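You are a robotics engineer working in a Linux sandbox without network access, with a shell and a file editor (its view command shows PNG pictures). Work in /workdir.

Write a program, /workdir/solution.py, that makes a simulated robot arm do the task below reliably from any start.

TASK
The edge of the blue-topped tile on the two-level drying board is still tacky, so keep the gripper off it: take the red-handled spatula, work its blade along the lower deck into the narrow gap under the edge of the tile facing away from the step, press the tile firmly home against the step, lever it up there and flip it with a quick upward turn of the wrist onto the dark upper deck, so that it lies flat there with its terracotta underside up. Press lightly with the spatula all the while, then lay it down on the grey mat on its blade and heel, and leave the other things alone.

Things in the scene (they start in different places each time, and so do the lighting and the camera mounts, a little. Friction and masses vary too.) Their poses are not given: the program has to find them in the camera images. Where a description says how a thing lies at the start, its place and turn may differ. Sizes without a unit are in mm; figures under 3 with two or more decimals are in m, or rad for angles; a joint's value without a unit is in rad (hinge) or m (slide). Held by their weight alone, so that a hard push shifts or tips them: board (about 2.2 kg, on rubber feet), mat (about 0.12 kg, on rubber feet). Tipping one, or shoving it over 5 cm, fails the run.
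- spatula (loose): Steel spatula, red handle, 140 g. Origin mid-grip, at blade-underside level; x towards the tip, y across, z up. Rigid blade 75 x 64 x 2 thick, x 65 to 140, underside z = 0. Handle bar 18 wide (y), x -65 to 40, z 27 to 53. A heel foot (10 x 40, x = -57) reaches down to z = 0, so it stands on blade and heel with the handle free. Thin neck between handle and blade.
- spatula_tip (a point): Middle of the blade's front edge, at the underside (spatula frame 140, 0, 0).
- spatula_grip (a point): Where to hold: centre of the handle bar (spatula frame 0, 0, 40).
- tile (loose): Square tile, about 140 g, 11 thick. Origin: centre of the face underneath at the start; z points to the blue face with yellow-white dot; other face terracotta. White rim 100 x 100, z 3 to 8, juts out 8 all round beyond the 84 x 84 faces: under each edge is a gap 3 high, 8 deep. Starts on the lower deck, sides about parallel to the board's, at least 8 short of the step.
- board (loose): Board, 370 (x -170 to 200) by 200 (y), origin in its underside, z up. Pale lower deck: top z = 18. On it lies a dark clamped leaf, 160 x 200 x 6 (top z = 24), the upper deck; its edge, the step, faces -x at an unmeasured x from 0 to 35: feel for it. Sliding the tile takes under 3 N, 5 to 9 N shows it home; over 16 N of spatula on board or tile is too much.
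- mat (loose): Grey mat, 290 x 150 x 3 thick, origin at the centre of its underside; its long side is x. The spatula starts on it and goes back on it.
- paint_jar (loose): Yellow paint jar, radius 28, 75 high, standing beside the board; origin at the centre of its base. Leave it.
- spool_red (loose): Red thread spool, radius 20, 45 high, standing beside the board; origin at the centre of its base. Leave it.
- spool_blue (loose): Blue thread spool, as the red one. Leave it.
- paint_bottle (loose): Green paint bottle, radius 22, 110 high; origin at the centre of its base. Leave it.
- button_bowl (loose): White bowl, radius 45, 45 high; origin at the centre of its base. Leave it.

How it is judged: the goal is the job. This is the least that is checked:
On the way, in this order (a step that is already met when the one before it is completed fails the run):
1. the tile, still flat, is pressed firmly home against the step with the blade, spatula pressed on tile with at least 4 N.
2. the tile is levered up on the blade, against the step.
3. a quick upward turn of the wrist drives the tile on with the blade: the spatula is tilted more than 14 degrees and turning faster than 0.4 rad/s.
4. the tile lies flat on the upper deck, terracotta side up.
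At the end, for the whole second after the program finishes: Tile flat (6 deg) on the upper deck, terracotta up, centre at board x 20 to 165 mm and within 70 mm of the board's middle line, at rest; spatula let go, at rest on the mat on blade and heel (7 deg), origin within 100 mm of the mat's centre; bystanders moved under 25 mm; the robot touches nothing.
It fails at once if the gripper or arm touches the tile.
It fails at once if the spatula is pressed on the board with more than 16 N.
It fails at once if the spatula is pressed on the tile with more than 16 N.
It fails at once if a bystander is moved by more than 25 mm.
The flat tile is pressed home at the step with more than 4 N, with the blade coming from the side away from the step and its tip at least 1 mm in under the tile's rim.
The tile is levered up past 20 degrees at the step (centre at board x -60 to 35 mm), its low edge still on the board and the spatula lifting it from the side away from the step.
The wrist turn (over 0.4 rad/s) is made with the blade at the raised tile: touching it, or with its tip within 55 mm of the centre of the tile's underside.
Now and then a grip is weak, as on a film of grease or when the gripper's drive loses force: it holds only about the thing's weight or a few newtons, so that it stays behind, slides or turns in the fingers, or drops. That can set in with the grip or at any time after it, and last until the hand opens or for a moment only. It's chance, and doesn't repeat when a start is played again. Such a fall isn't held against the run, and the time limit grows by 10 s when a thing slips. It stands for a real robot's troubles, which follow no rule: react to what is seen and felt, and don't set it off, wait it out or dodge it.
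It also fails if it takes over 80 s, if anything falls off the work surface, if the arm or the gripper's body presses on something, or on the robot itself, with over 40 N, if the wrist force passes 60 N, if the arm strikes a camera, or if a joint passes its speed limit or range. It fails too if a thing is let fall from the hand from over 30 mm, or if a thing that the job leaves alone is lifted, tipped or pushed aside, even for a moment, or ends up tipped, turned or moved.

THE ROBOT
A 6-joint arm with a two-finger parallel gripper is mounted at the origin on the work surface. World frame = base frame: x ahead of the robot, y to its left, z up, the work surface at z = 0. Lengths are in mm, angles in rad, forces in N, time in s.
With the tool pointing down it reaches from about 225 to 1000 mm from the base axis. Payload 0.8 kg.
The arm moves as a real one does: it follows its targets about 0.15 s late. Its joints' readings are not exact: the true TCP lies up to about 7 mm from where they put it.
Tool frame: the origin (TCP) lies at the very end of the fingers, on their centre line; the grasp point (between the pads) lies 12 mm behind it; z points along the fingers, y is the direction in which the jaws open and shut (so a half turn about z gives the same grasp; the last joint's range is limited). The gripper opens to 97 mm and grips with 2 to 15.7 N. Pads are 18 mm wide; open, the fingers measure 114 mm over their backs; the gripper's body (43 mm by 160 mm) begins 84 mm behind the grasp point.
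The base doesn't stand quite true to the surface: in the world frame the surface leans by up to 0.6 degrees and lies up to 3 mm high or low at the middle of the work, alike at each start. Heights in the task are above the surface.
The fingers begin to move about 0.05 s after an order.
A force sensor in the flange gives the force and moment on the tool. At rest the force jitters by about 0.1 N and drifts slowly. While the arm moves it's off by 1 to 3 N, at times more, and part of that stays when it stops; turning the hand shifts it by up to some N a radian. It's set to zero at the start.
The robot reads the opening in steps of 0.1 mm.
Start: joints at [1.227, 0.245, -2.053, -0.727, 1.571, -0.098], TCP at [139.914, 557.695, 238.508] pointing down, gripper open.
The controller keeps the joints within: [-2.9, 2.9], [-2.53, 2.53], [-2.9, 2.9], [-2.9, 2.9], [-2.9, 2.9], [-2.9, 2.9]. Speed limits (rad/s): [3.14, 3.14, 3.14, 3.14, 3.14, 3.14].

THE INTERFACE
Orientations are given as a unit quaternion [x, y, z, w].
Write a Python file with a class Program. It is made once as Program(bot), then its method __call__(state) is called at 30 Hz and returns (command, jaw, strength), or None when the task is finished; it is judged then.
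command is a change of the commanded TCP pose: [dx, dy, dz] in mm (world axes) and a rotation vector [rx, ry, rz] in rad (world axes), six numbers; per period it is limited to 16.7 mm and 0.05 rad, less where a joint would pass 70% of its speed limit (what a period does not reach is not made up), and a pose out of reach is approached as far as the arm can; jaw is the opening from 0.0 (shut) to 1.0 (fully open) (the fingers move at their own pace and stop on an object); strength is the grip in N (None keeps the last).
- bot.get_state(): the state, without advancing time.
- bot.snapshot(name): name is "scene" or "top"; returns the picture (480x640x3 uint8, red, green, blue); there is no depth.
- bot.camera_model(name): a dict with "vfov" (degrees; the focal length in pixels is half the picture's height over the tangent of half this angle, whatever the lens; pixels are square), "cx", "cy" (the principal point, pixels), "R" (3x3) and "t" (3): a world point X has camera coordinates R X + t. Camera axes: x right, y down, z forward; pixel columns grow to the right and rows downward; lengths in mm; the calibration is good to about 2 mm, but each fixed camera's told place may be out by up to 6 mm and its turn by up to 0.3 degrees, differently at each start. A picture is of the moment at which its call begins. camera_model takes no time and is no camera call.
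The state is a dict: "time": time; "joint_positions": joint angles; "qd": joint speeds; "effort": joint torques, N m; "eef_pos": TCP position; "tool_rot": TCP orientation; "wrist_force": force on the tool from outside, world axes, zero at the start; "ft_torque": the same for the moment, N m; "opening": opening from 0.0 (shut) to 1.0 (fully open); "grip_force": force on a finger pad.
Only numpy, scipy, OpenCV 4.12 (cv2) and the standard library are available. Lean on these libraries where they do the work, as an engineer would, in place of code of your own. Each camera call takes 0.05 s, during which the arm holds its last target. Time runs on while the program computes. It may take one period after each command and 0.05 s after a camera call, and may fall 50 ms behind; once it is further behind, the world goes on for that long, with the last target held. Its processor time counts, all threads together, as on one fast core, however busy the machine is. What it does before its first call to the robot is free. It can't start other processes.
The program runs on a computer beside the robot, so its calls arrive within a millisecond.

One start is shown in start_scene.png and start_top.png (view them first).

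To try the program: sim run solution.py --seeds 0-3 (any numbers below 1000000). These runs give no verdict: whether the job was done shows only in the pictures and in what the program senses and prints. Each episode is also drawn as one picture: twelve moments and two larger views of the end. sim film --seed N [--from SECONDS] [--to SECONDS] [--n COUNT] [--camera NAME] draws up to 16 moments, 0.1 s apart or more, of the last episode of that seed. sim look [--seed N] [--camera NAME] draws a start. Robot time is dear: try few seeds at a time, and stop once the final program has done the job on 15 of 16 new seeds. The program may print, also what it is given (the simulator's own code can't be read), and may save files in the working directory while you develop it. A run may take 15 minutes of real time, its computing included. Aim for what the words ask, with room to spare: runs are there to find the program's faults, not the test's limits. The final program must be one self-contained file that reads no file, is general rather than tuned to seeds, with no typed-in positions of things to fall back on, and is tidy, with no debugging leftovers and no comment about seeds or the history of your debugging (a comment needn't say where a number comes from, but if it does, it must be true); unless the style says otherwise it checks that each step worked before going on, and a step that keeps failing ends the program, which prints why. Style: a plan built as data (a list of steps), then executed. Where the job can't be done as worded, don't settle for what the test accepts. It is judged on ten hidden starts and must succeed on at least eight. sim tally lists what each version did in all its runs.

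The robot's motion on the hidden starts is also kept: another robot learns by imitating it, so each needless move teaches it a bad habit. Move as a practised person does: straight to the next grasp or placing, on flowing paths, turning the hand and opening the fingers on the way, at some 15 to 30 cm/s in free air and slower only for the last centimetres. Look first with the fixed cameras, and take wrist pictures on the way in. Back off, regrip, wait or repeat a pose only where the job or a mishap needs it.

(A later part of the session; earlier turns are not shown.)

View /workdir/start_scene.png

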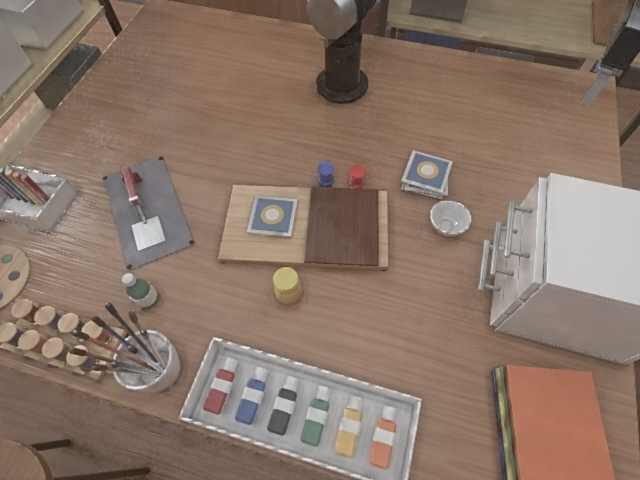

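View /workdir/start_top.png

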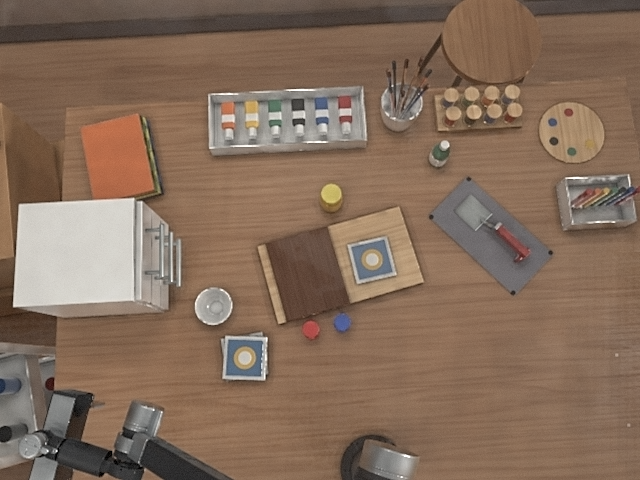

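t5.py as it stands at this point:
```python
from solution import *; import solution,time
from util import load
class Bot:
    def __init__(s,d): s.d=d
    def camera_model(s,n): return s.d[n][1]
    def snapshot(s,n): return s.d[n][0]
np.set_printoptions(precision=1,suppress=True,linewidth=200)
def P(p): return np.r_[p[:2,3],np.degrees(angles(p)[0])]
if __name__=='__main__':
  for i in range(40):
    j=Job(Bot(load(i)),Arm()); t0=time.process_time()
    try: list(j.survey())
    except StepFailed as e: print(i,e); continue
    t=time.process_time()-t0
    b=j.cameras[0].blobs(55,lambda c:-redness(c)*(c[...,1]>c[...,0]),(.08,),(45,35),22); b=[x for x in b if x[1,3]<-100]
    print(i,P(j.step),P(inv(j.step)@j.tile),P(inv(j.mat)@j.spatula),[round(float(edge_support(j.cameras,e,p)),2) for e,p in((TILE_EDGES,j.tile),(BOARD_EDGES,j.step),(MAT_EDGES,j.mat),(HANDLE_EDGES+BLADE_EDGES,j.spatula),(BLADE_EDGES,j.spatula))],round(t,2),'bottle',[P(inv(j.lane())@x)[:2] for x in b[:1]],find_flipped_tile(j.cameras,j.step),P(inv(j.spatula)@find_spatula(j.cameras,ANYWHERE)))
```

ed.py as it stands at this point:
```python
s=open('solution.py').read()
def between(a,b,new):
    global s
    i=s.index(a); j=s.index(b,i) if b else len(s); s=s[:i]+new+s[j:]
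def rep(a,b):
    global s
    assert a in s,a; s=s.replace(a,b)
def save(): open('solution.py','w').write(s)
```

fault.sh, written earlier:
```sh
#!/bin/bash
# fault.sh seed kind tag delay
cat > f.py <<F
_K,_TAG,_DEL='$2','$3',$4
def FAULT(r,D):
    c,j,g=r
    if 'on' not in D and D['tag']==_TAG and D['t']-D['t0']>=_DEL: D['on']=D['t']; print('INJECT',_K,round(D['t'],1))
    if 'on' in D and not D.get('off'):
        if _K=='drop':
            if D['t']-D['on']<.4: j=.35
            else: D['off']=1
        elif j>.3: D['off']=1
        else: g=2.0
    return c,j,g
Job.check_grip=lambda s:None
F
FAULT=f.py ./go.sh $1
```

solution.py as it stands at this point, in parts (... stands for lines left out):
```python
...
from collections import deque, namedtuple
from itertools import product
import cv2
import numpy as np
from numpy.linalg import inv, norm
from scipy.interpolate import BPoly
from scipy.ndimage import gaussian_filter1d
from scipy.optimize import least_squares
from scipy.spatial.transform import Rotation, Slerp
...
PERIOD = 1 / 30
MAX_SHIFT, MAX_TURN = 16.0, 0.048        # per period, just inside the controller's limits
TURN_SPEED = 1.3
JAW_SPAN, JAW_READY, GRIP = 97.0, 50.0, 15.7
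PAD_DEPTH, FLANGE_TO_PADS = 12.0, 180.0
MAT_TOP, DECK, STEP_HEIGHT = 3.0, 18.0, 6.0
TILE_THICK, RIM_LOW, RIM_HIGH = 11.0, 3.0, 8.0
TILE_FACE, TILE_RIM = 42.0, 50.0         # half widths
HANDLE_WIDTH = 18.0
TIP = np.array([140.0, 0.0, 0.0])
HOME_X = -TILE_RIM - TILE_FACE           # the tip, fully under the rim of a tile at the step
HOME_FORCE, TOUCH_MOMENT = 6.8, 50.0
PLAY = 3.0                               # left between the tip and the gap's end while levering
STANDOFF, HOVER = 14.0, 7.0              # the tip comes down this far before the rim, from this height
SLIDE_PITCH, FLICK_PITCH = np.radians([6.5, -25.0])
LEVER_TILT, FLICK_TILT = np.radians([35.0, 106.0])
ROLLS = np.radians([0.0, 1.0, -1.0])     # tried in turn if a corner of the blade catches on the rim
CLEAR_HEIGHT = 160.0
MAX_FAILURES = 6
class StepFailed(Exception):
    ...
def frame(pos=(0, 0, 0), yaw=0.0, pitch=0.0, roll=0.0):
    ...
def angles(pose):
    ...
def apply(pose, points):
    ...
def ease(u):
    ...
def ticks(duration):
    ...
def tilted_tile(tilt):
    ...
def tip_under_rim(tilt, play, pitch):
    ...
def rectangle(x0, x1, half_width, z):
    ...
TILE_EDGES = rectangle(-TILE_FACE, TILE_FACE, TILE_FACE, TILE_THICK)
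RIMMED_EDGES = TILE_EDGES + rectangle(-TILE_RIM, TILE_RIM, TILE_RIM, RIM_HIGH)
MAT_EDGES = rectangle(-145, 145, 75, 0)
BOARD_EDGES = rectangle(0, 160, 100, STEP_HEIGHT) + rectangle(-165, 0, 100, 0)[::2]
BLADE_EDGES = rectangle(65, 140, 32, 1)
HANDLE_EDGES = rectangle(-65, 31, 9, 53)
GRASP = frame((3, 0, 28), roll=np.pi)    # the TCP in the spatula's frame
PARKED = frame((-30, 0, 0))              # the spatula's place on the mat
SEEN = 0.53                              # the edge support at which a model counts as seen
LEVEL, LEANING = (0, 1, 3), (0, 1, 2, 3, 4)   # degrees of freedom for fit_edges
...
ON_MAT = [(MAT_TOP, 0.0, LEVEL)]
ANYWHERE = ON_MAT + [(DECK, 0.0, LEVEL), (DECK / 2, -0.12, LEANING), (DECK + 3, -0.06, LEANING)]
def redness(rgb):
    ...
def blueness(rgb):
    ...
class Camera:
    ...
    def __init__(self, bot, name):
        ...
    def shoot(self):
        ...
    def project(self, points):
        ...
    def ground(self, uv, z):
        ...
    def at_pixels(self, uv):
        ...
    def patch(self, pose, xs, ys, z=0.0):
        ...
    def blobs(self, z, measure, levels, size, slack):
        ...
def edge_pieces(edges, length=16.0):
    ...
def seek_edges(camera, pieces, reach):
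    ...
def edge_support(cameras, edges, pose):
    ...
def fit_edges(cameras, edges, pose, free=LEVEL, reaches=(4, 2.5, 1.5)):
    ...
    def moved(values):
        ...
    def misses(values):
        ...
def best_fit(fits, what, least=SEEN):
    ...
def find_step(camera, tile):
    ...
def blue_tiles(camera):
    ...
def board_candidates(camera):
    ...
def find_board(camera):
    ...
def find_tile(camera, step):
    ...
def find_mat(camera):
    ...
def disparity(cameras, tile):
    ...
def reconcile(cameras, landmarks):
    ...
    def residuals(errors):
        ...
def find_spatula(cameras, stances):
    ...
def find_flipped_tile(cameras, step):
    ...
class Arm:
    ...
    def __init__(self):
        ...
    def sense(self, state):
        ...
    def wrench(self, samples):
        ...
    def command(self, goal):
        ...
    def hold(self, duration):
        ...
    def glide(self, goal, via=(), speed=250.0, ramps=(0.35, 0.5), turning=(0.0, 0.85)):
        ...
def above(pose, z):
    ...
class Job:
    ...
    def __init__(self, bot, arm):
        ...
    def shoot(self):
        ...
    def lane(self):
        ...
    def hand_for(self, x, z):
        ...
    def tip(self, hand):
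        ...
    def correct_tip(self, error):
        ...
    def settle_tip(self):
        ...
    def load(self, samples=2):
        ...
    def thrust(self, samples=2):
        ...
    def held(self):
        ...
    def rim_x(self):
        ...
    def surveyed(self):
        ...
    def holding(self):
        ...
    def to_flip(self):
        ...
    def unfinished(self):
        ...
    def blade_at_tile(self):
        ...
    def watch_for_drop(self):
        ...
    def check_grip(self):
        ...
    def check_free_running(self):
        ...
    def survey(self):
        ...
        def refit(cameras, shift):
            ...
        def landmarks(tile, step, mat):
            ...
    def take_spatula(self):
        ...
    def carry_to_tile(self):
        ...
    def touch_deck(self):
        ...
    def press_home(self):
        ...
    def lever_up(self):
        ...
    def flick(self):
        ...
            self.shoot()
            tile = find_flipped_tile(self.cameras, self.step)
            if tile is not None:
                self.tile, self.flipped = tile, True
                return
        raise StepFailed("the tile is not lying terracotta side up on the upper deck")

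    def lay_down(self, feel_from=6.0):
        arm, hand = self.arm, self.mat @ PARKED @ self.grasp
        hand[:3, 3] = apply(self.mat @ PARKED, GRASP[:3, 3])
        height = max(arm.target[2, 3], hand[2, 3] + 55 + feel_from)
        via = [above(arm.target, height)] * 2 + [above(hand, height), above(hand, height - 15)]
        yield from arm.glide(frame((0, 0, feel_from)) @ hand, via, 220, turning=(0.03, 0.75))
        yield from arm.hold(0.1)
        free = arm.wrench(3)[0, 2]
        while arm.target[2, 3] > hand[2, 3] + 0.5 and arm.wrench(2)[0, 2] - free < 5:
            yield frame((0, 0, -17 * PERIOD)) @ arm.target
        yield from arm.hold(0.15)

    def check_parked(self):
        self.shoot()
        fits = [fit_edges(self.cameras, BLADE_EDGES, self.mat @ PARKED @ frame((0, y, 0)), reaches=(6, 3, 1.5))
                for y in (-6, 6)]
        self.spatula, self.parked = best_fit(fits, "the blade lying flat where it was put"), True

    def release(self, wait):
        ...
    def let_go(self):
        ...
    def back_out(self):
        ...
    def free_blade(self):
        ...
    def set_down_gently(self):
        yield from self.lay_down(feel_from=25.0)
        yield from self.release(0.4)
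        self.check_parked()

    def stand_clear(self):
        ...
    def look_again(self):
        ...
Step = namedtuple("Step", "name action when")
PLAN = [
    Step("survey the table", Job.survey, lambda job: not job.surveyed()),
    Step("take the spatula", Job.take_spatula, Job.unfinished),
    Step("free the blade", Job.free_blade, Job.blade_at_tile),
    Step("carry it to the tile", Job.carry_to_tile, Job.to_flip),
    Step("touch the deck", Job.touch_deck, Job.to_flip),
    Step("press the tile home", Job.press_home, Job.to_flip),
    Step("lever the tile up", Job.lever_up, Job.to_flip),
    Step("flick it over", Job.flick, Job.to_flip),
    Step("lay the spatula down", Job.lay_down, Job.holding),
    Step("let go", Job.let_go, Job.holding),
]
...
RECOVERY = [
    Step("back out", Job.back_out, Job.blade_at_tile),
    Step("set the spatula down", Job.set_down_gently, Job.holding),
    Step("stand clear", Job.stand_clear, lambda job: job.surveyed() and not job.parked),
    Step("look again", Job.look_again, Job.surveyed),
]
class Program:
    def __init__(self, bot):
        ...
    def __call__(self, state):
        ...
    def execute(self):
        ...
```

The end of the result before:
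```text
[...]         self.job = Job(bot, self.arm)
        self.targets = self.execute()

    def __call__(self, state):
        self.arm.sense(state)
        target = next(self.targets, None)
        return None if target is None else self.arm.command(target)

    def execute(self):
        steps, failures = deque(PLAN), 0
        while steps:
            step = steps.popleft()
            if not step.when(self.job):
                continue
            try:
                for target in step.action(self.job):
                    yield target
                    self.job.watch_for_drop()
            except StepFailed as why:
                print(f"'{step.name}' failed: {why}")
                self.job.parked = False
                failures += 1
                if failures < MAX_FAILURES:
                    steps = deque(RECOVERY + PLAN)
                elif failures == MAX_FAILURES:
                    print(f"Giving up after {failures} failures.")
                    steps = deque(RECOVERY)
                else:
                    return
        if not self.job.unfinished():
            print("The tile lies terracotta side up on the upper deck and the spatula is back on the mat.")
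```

```bash
cd /workdir; python3 - <<'E'
from t5 import *
import pickle
for s in (11,35):
    log,pics,info=pickle.load(open(f'data/L{s}.pkl','rb')); S=info['step']
    L=[l for l in log if l['tag']=='touch_deck' and l['time']<20][::2]
    print(np.int32([1000*l['ft_torque']@S[:3,1] for l in L]))
pickle.dump((log,pics[4:10],info),open('data/x.pkl','wb'))
E
python3 pl.py data/x.pkl 22 34; sim film --seed 35 --from 23 --to 32 --n 16
```

View /workdir/pics/q.png

View /workdir/pics/p.png

```text
[ -92  -83  -79  -78  -93  -93  -88  -99  -84 -101  -85  -78 -102  -91 -109  -95 -107 -103  -98 -107  -97  -91  -82  -87  -87  -85  -79  -79  -77  -92  -93  -92 -130]
[-114 -105  -98  -98 -114 -119 -147 -117 -119 -154 -143 -138 -141 -144 -160 -146 -136 -143 -123 -139 -103 -102  -82  -98 -133 -103  -90 -100 -126 -169 -236]
picture: /workdir/pics/part_1_35.png
```

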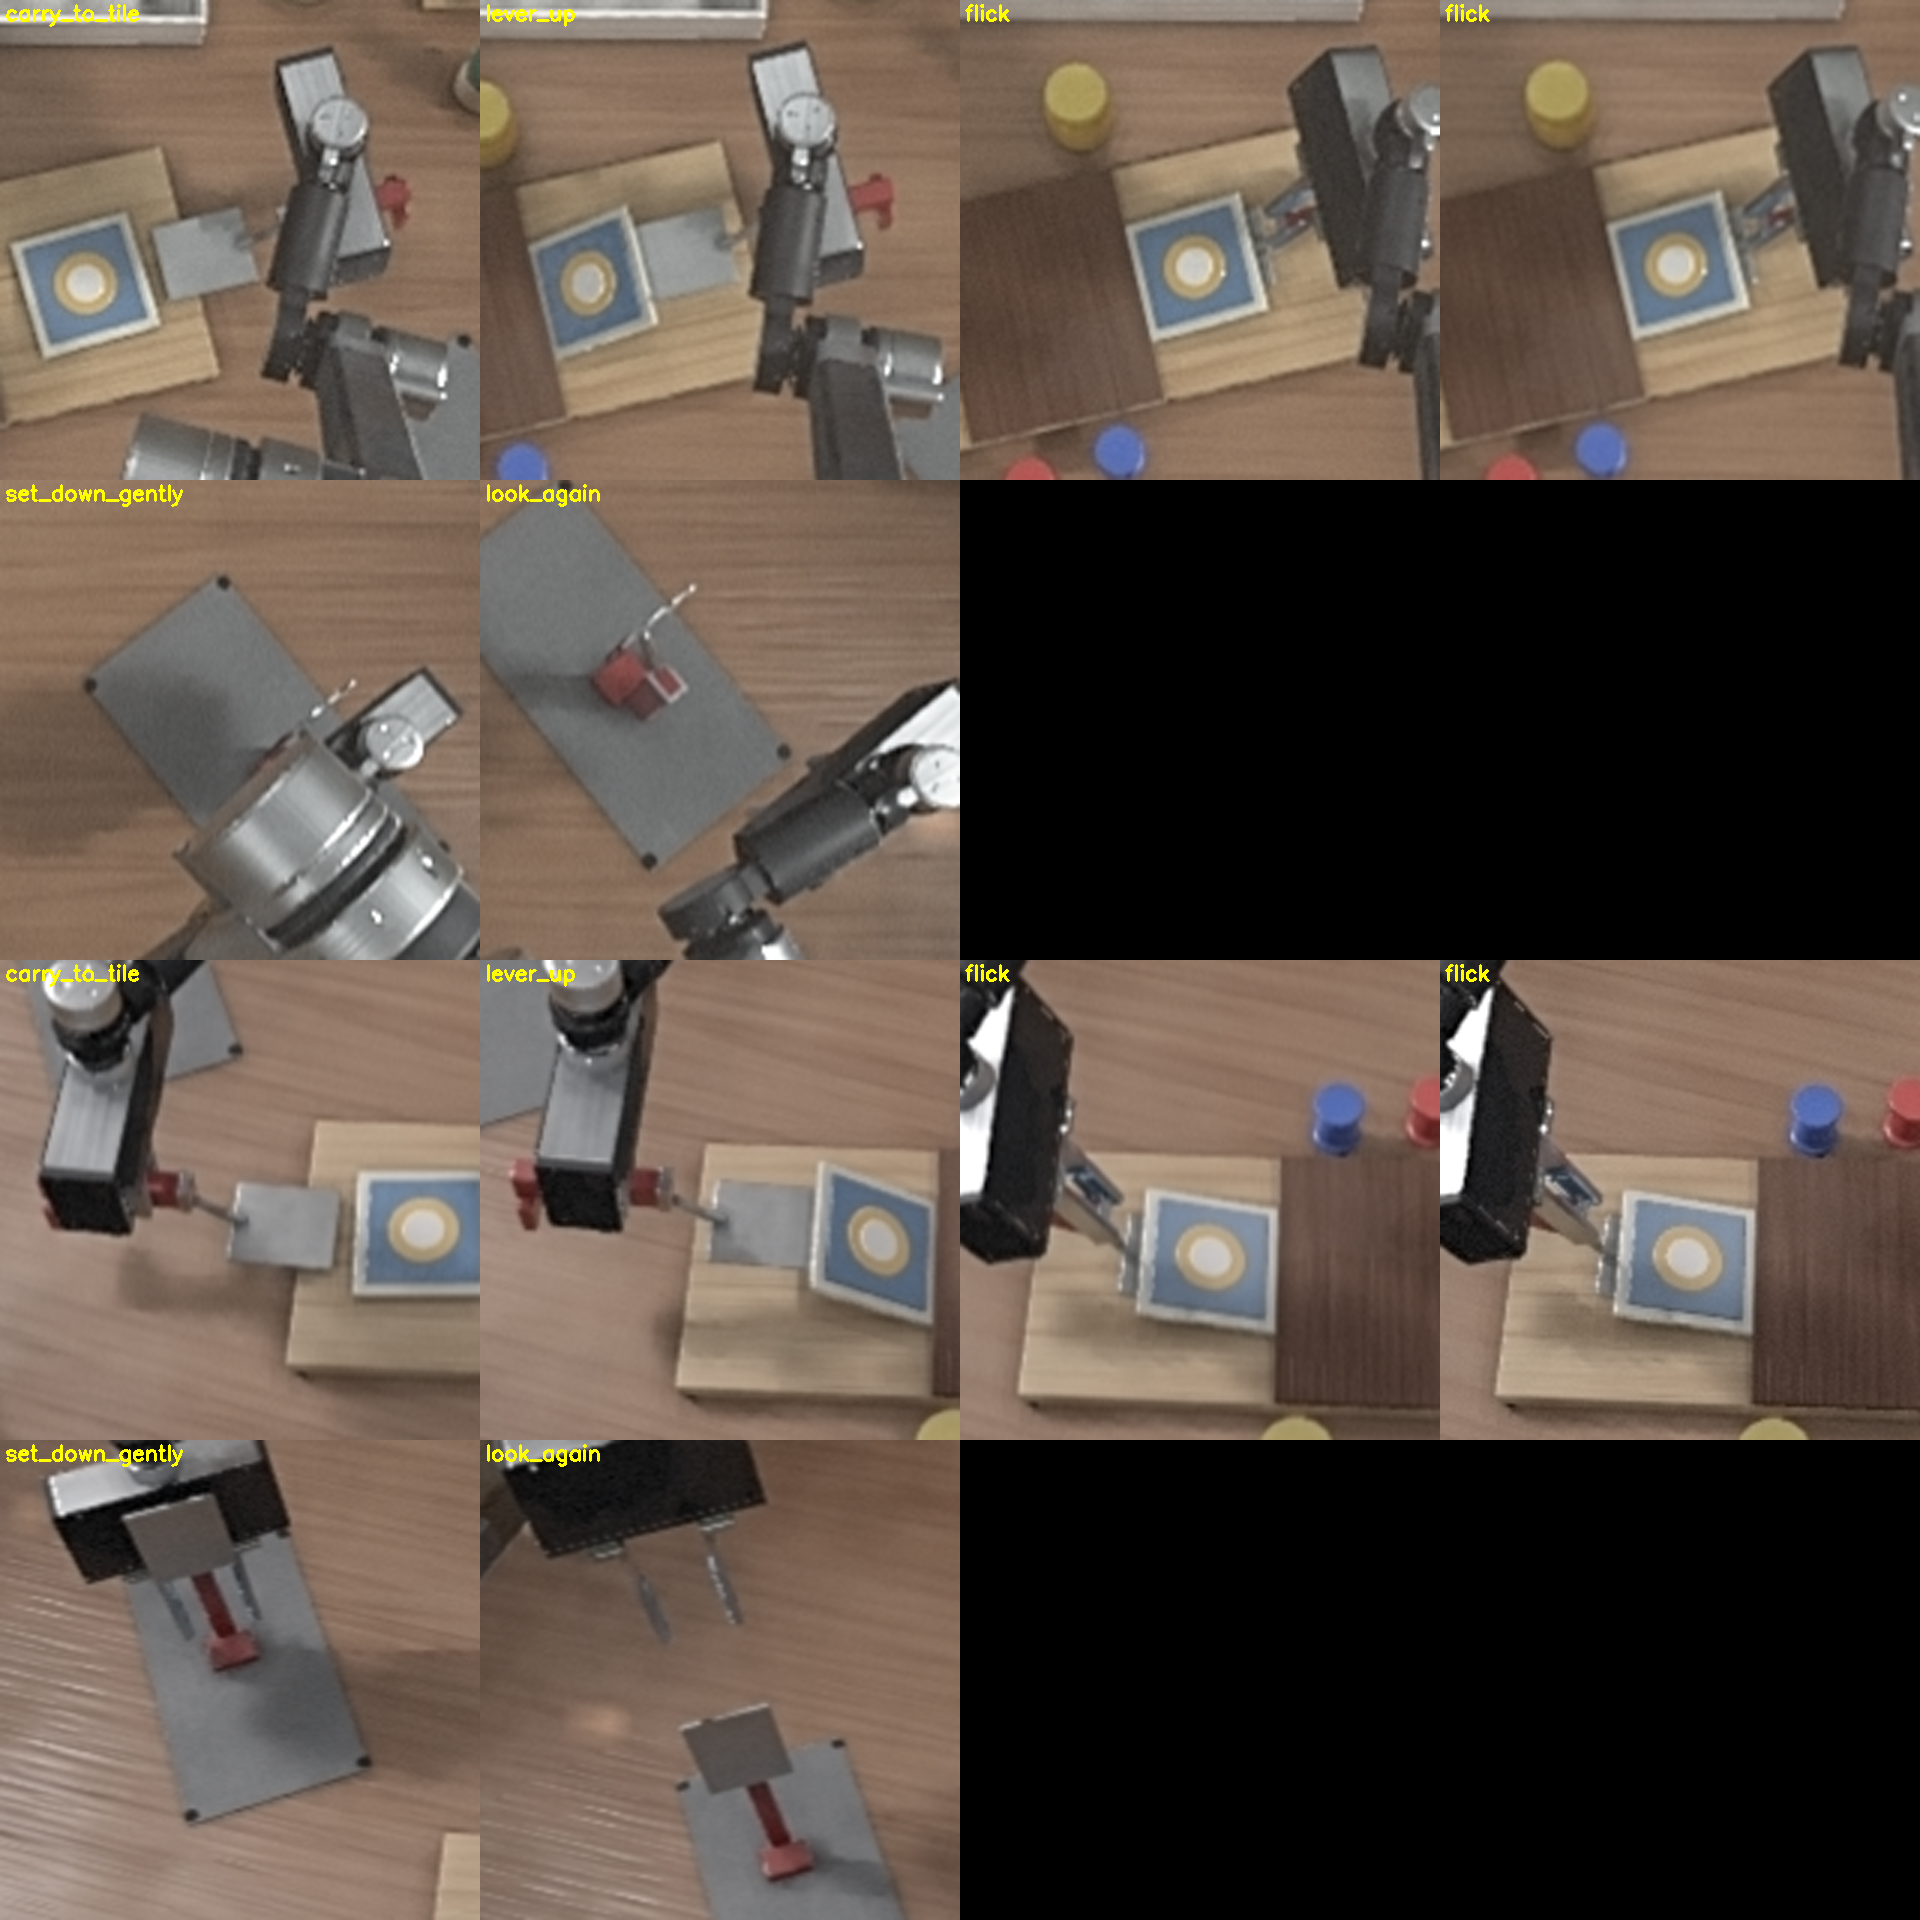

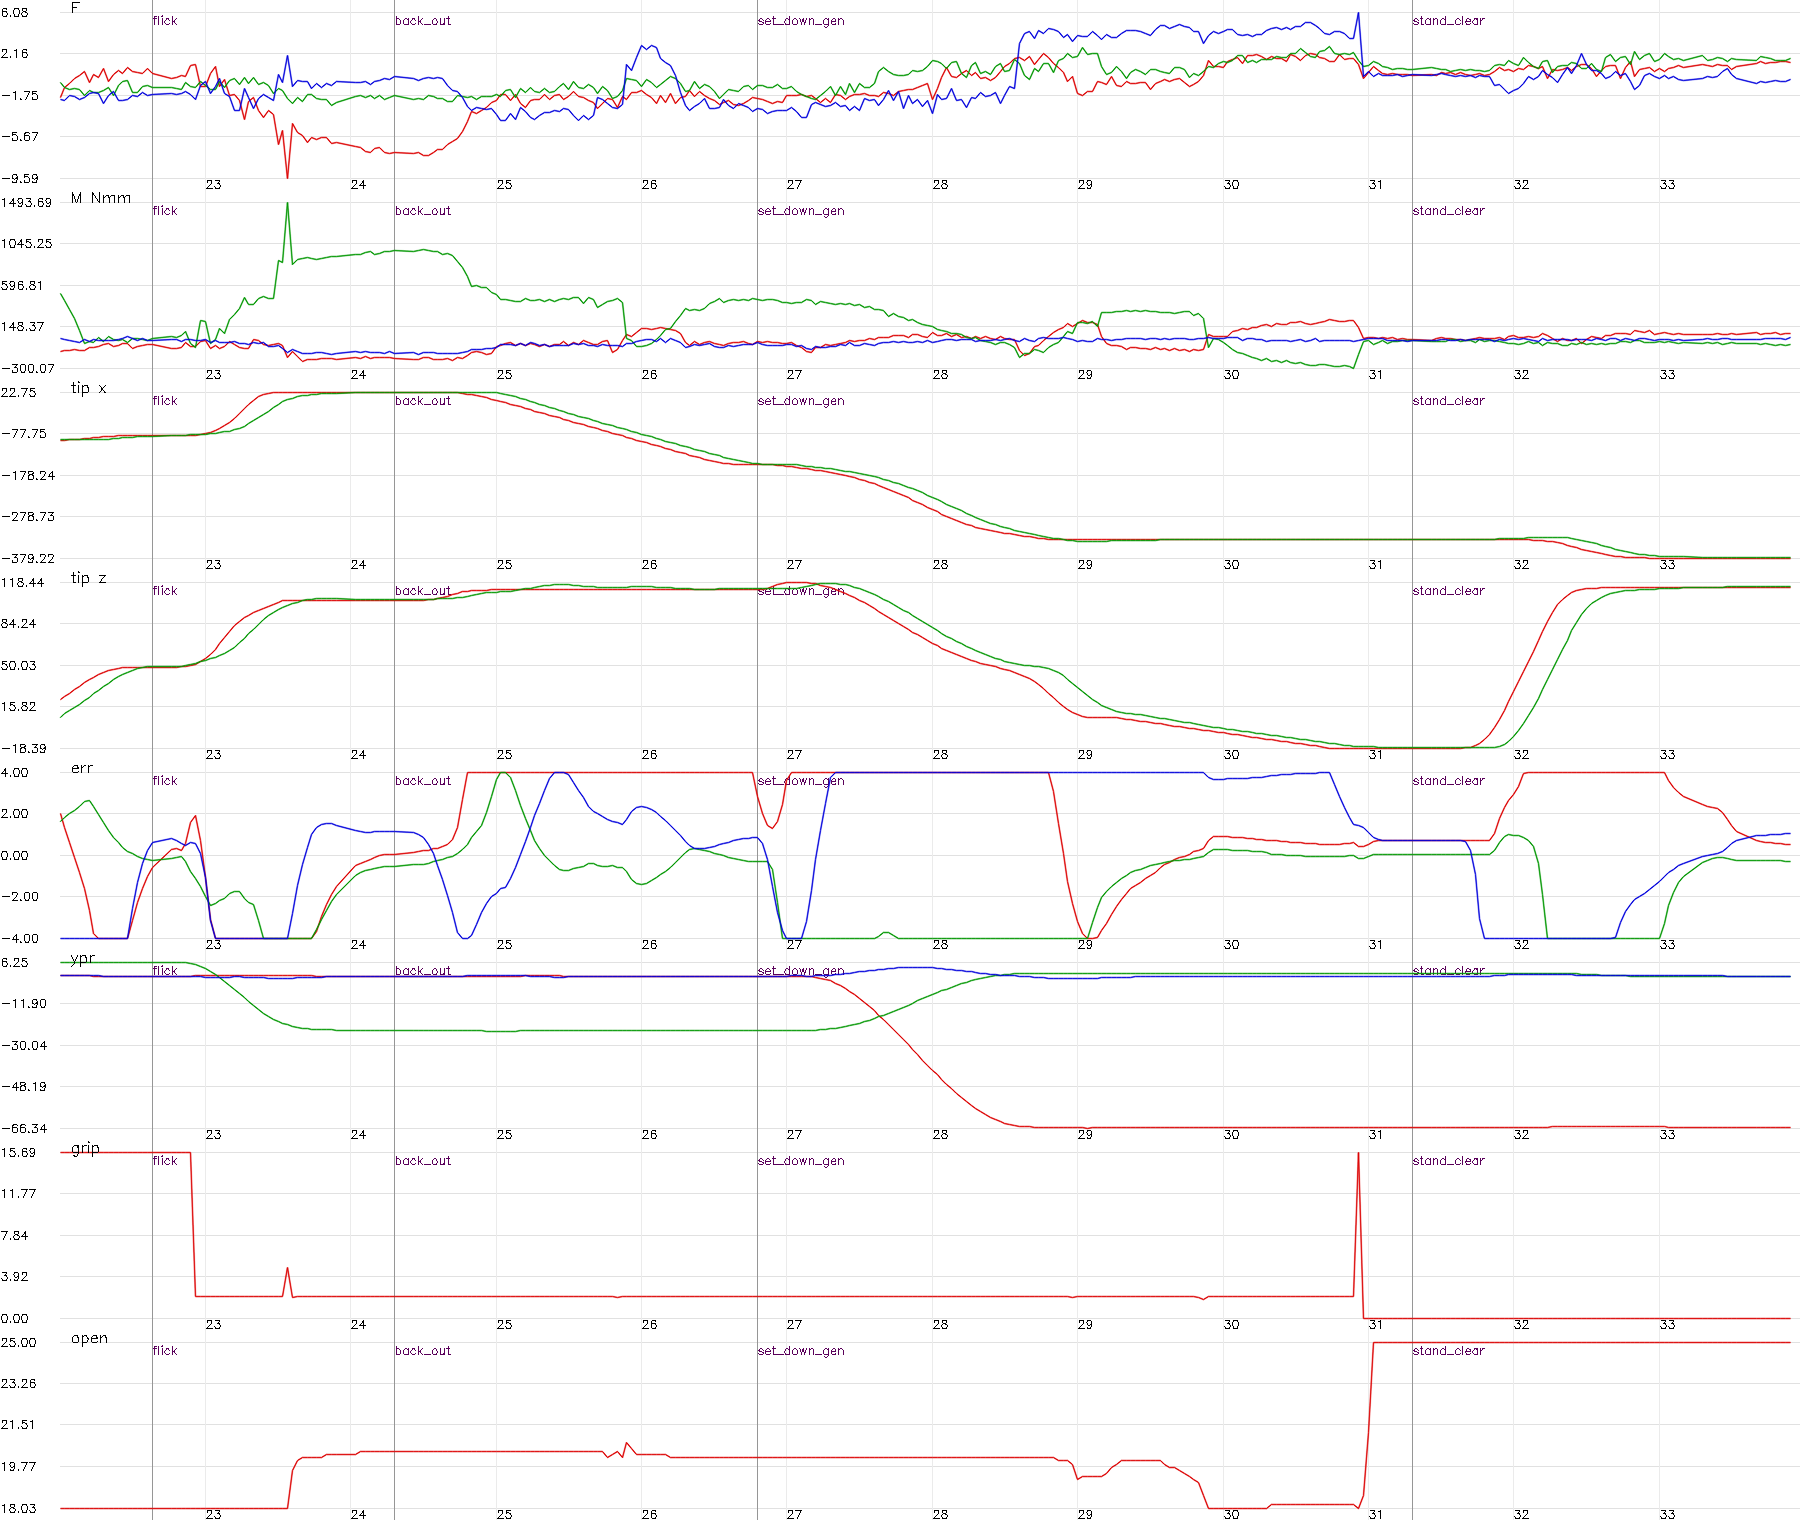

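```bash
cd /workdir; python3 - <<'E'
from ed import *
between("    def lay_down(","    def check_parked",'''    def lay_down(self, approach=(0, 0, 6), speed=17.0):
        """Carry the spatula to this offset from its place on the mat, then bring it down by feel."""
        arm, hand = self.arm, self.mat @ PARKED @ self.grasp
        hand[:3, 3] = apply(self.mat @ PARKED, GRASP[:3, 3])
        offset = self.mat[:3, :3] @ approach
        near = frame(offset) @ hand
        height = max(arm.target[2, 3], hand[2, 3] + 60, near[2, 3] + 35)
        via = [above(arm.target, height)] * 2 + [above(near, height), above(near, height - 15)]
        yield from arm.glide(near, via, 220, turning=(0.03, 0.75))
        yield from arm.hold(0.1)
        free = arm.wrench(3)[0, 2]
        for u in ticks(norm(offset) / speed):
            if arm.wrench(2)[0, 2] - free > 5 and offset[2] * (1 - u) < 25:
                break
            yield frame(offset * (1 - u)) @ hand
        yield from arm.hold(0.15)

''')
rep('''        yield from self.lay_down(feel_from=25.0)
''','''        """A failed flick may leave the spatula hanging by its neck; a forward sweep tips it onto its blade."""
        if self.pitch < FLICK_PITCH / 2:
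            yield from self.lay_down((-80, 0, 55), speed=45.0)
        else:
            yield from self.lay_down((0, 0, 25), speed=22.0)
''')
save()
E
./fault.sh 35 weak flick 0.25
```

```text
seed 35: ran (38.13 s, 0.12 s of it while the program computed)
  peaks (forces smoothed over 0.04 s; joint_speed as a share of its limit): {'wrist_N': 7.08, 'joint_speed': 0.33}
    0.3 survey open 97.0 grip 0.0 {}
    4.9 take_spatula open 18.0 grip 15.6 {}
    7.3 carry_to_tile open 18.0 grip 15.6 {'error': [-0.28, -1.95, 1.5], 'sup': 0.92}
    8.1 touch_deck open 18.0 grip 15.7 {'x': -153.95, 'z': -2.67}
    11.3 press_home open 18.0 grip 15.7 {'x': -92.45, 'z': -5.17, 'short': 1.4, 'F': 7.0, 'pitch': 4.9}
    12.8 lever_up open 18.0 grip 15.7 {'support': 0.92, 'sag': 3.0, 'tile': array([-47.32,   2.28,  24.89,  -0.03,  31.7 ,  -0.02])}
    INJECT weak 13.1
    14.5 flick open 20.4 grip 2.0 {'x': 20.85, 'z': 92.08}
    'flick it over' failed: the tile is not lying terracotta side up on the upper deck
    17.0 back_out open 20.1 grip 2.0 {}
    22.2 set_down_gently open 49.7 grip 0.0 {}
    22.4 look_again open 50.0 grip 0.0 {'sp': array([-51.95,  -2.44,   0.  ,   0.54,   0.  ,   0.  ])}
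    24.1 take_spatula open 18.0 grip 15.6 {}
    26.7 carry_to_tile open 18.0 grip 15.6 {'error': [-0.35, -1.91, 1.17], 'sup': 0.91}
    27.6 touch_deck open 18.0 grip 15.6 {'x': -116.48, 'z': -2.84}
    29.8 press_home open 18.0 grip 15.7 {'x': -92.27, 'z': -5.34, 'short': 1.45, 'F': 7.0, 'pitch': 5.1}
    31.4 lever_up open 18.0 grip 15.7 {'support': 0.94, 'sag': 3.15, 'tile': array([-47.34,   2.21,  24.87,   0.06,  31.44,   0.03])}
    32.6 flick open 18.0 grip 15.7 {'x': 20.85, 'z': 92.08, 'tile': array([50.58,  2.41,  6.  ,  0.21,  0.  ,  0.  ])}
    35.7 lay_down open 18.0 grip 15.7 {}
    36.7 let_go open 50.0 grip 0.0 {'sp': array([-29.9 ,  -1.3 ,   0.  ,  -0.16,   0.  ,   0.  ])}
    The tile lies terracotta side up on the upper deck and the spatula is back on the mat.
seed 35 drawn, picture: /workdir/pics/film_58_35.png
```

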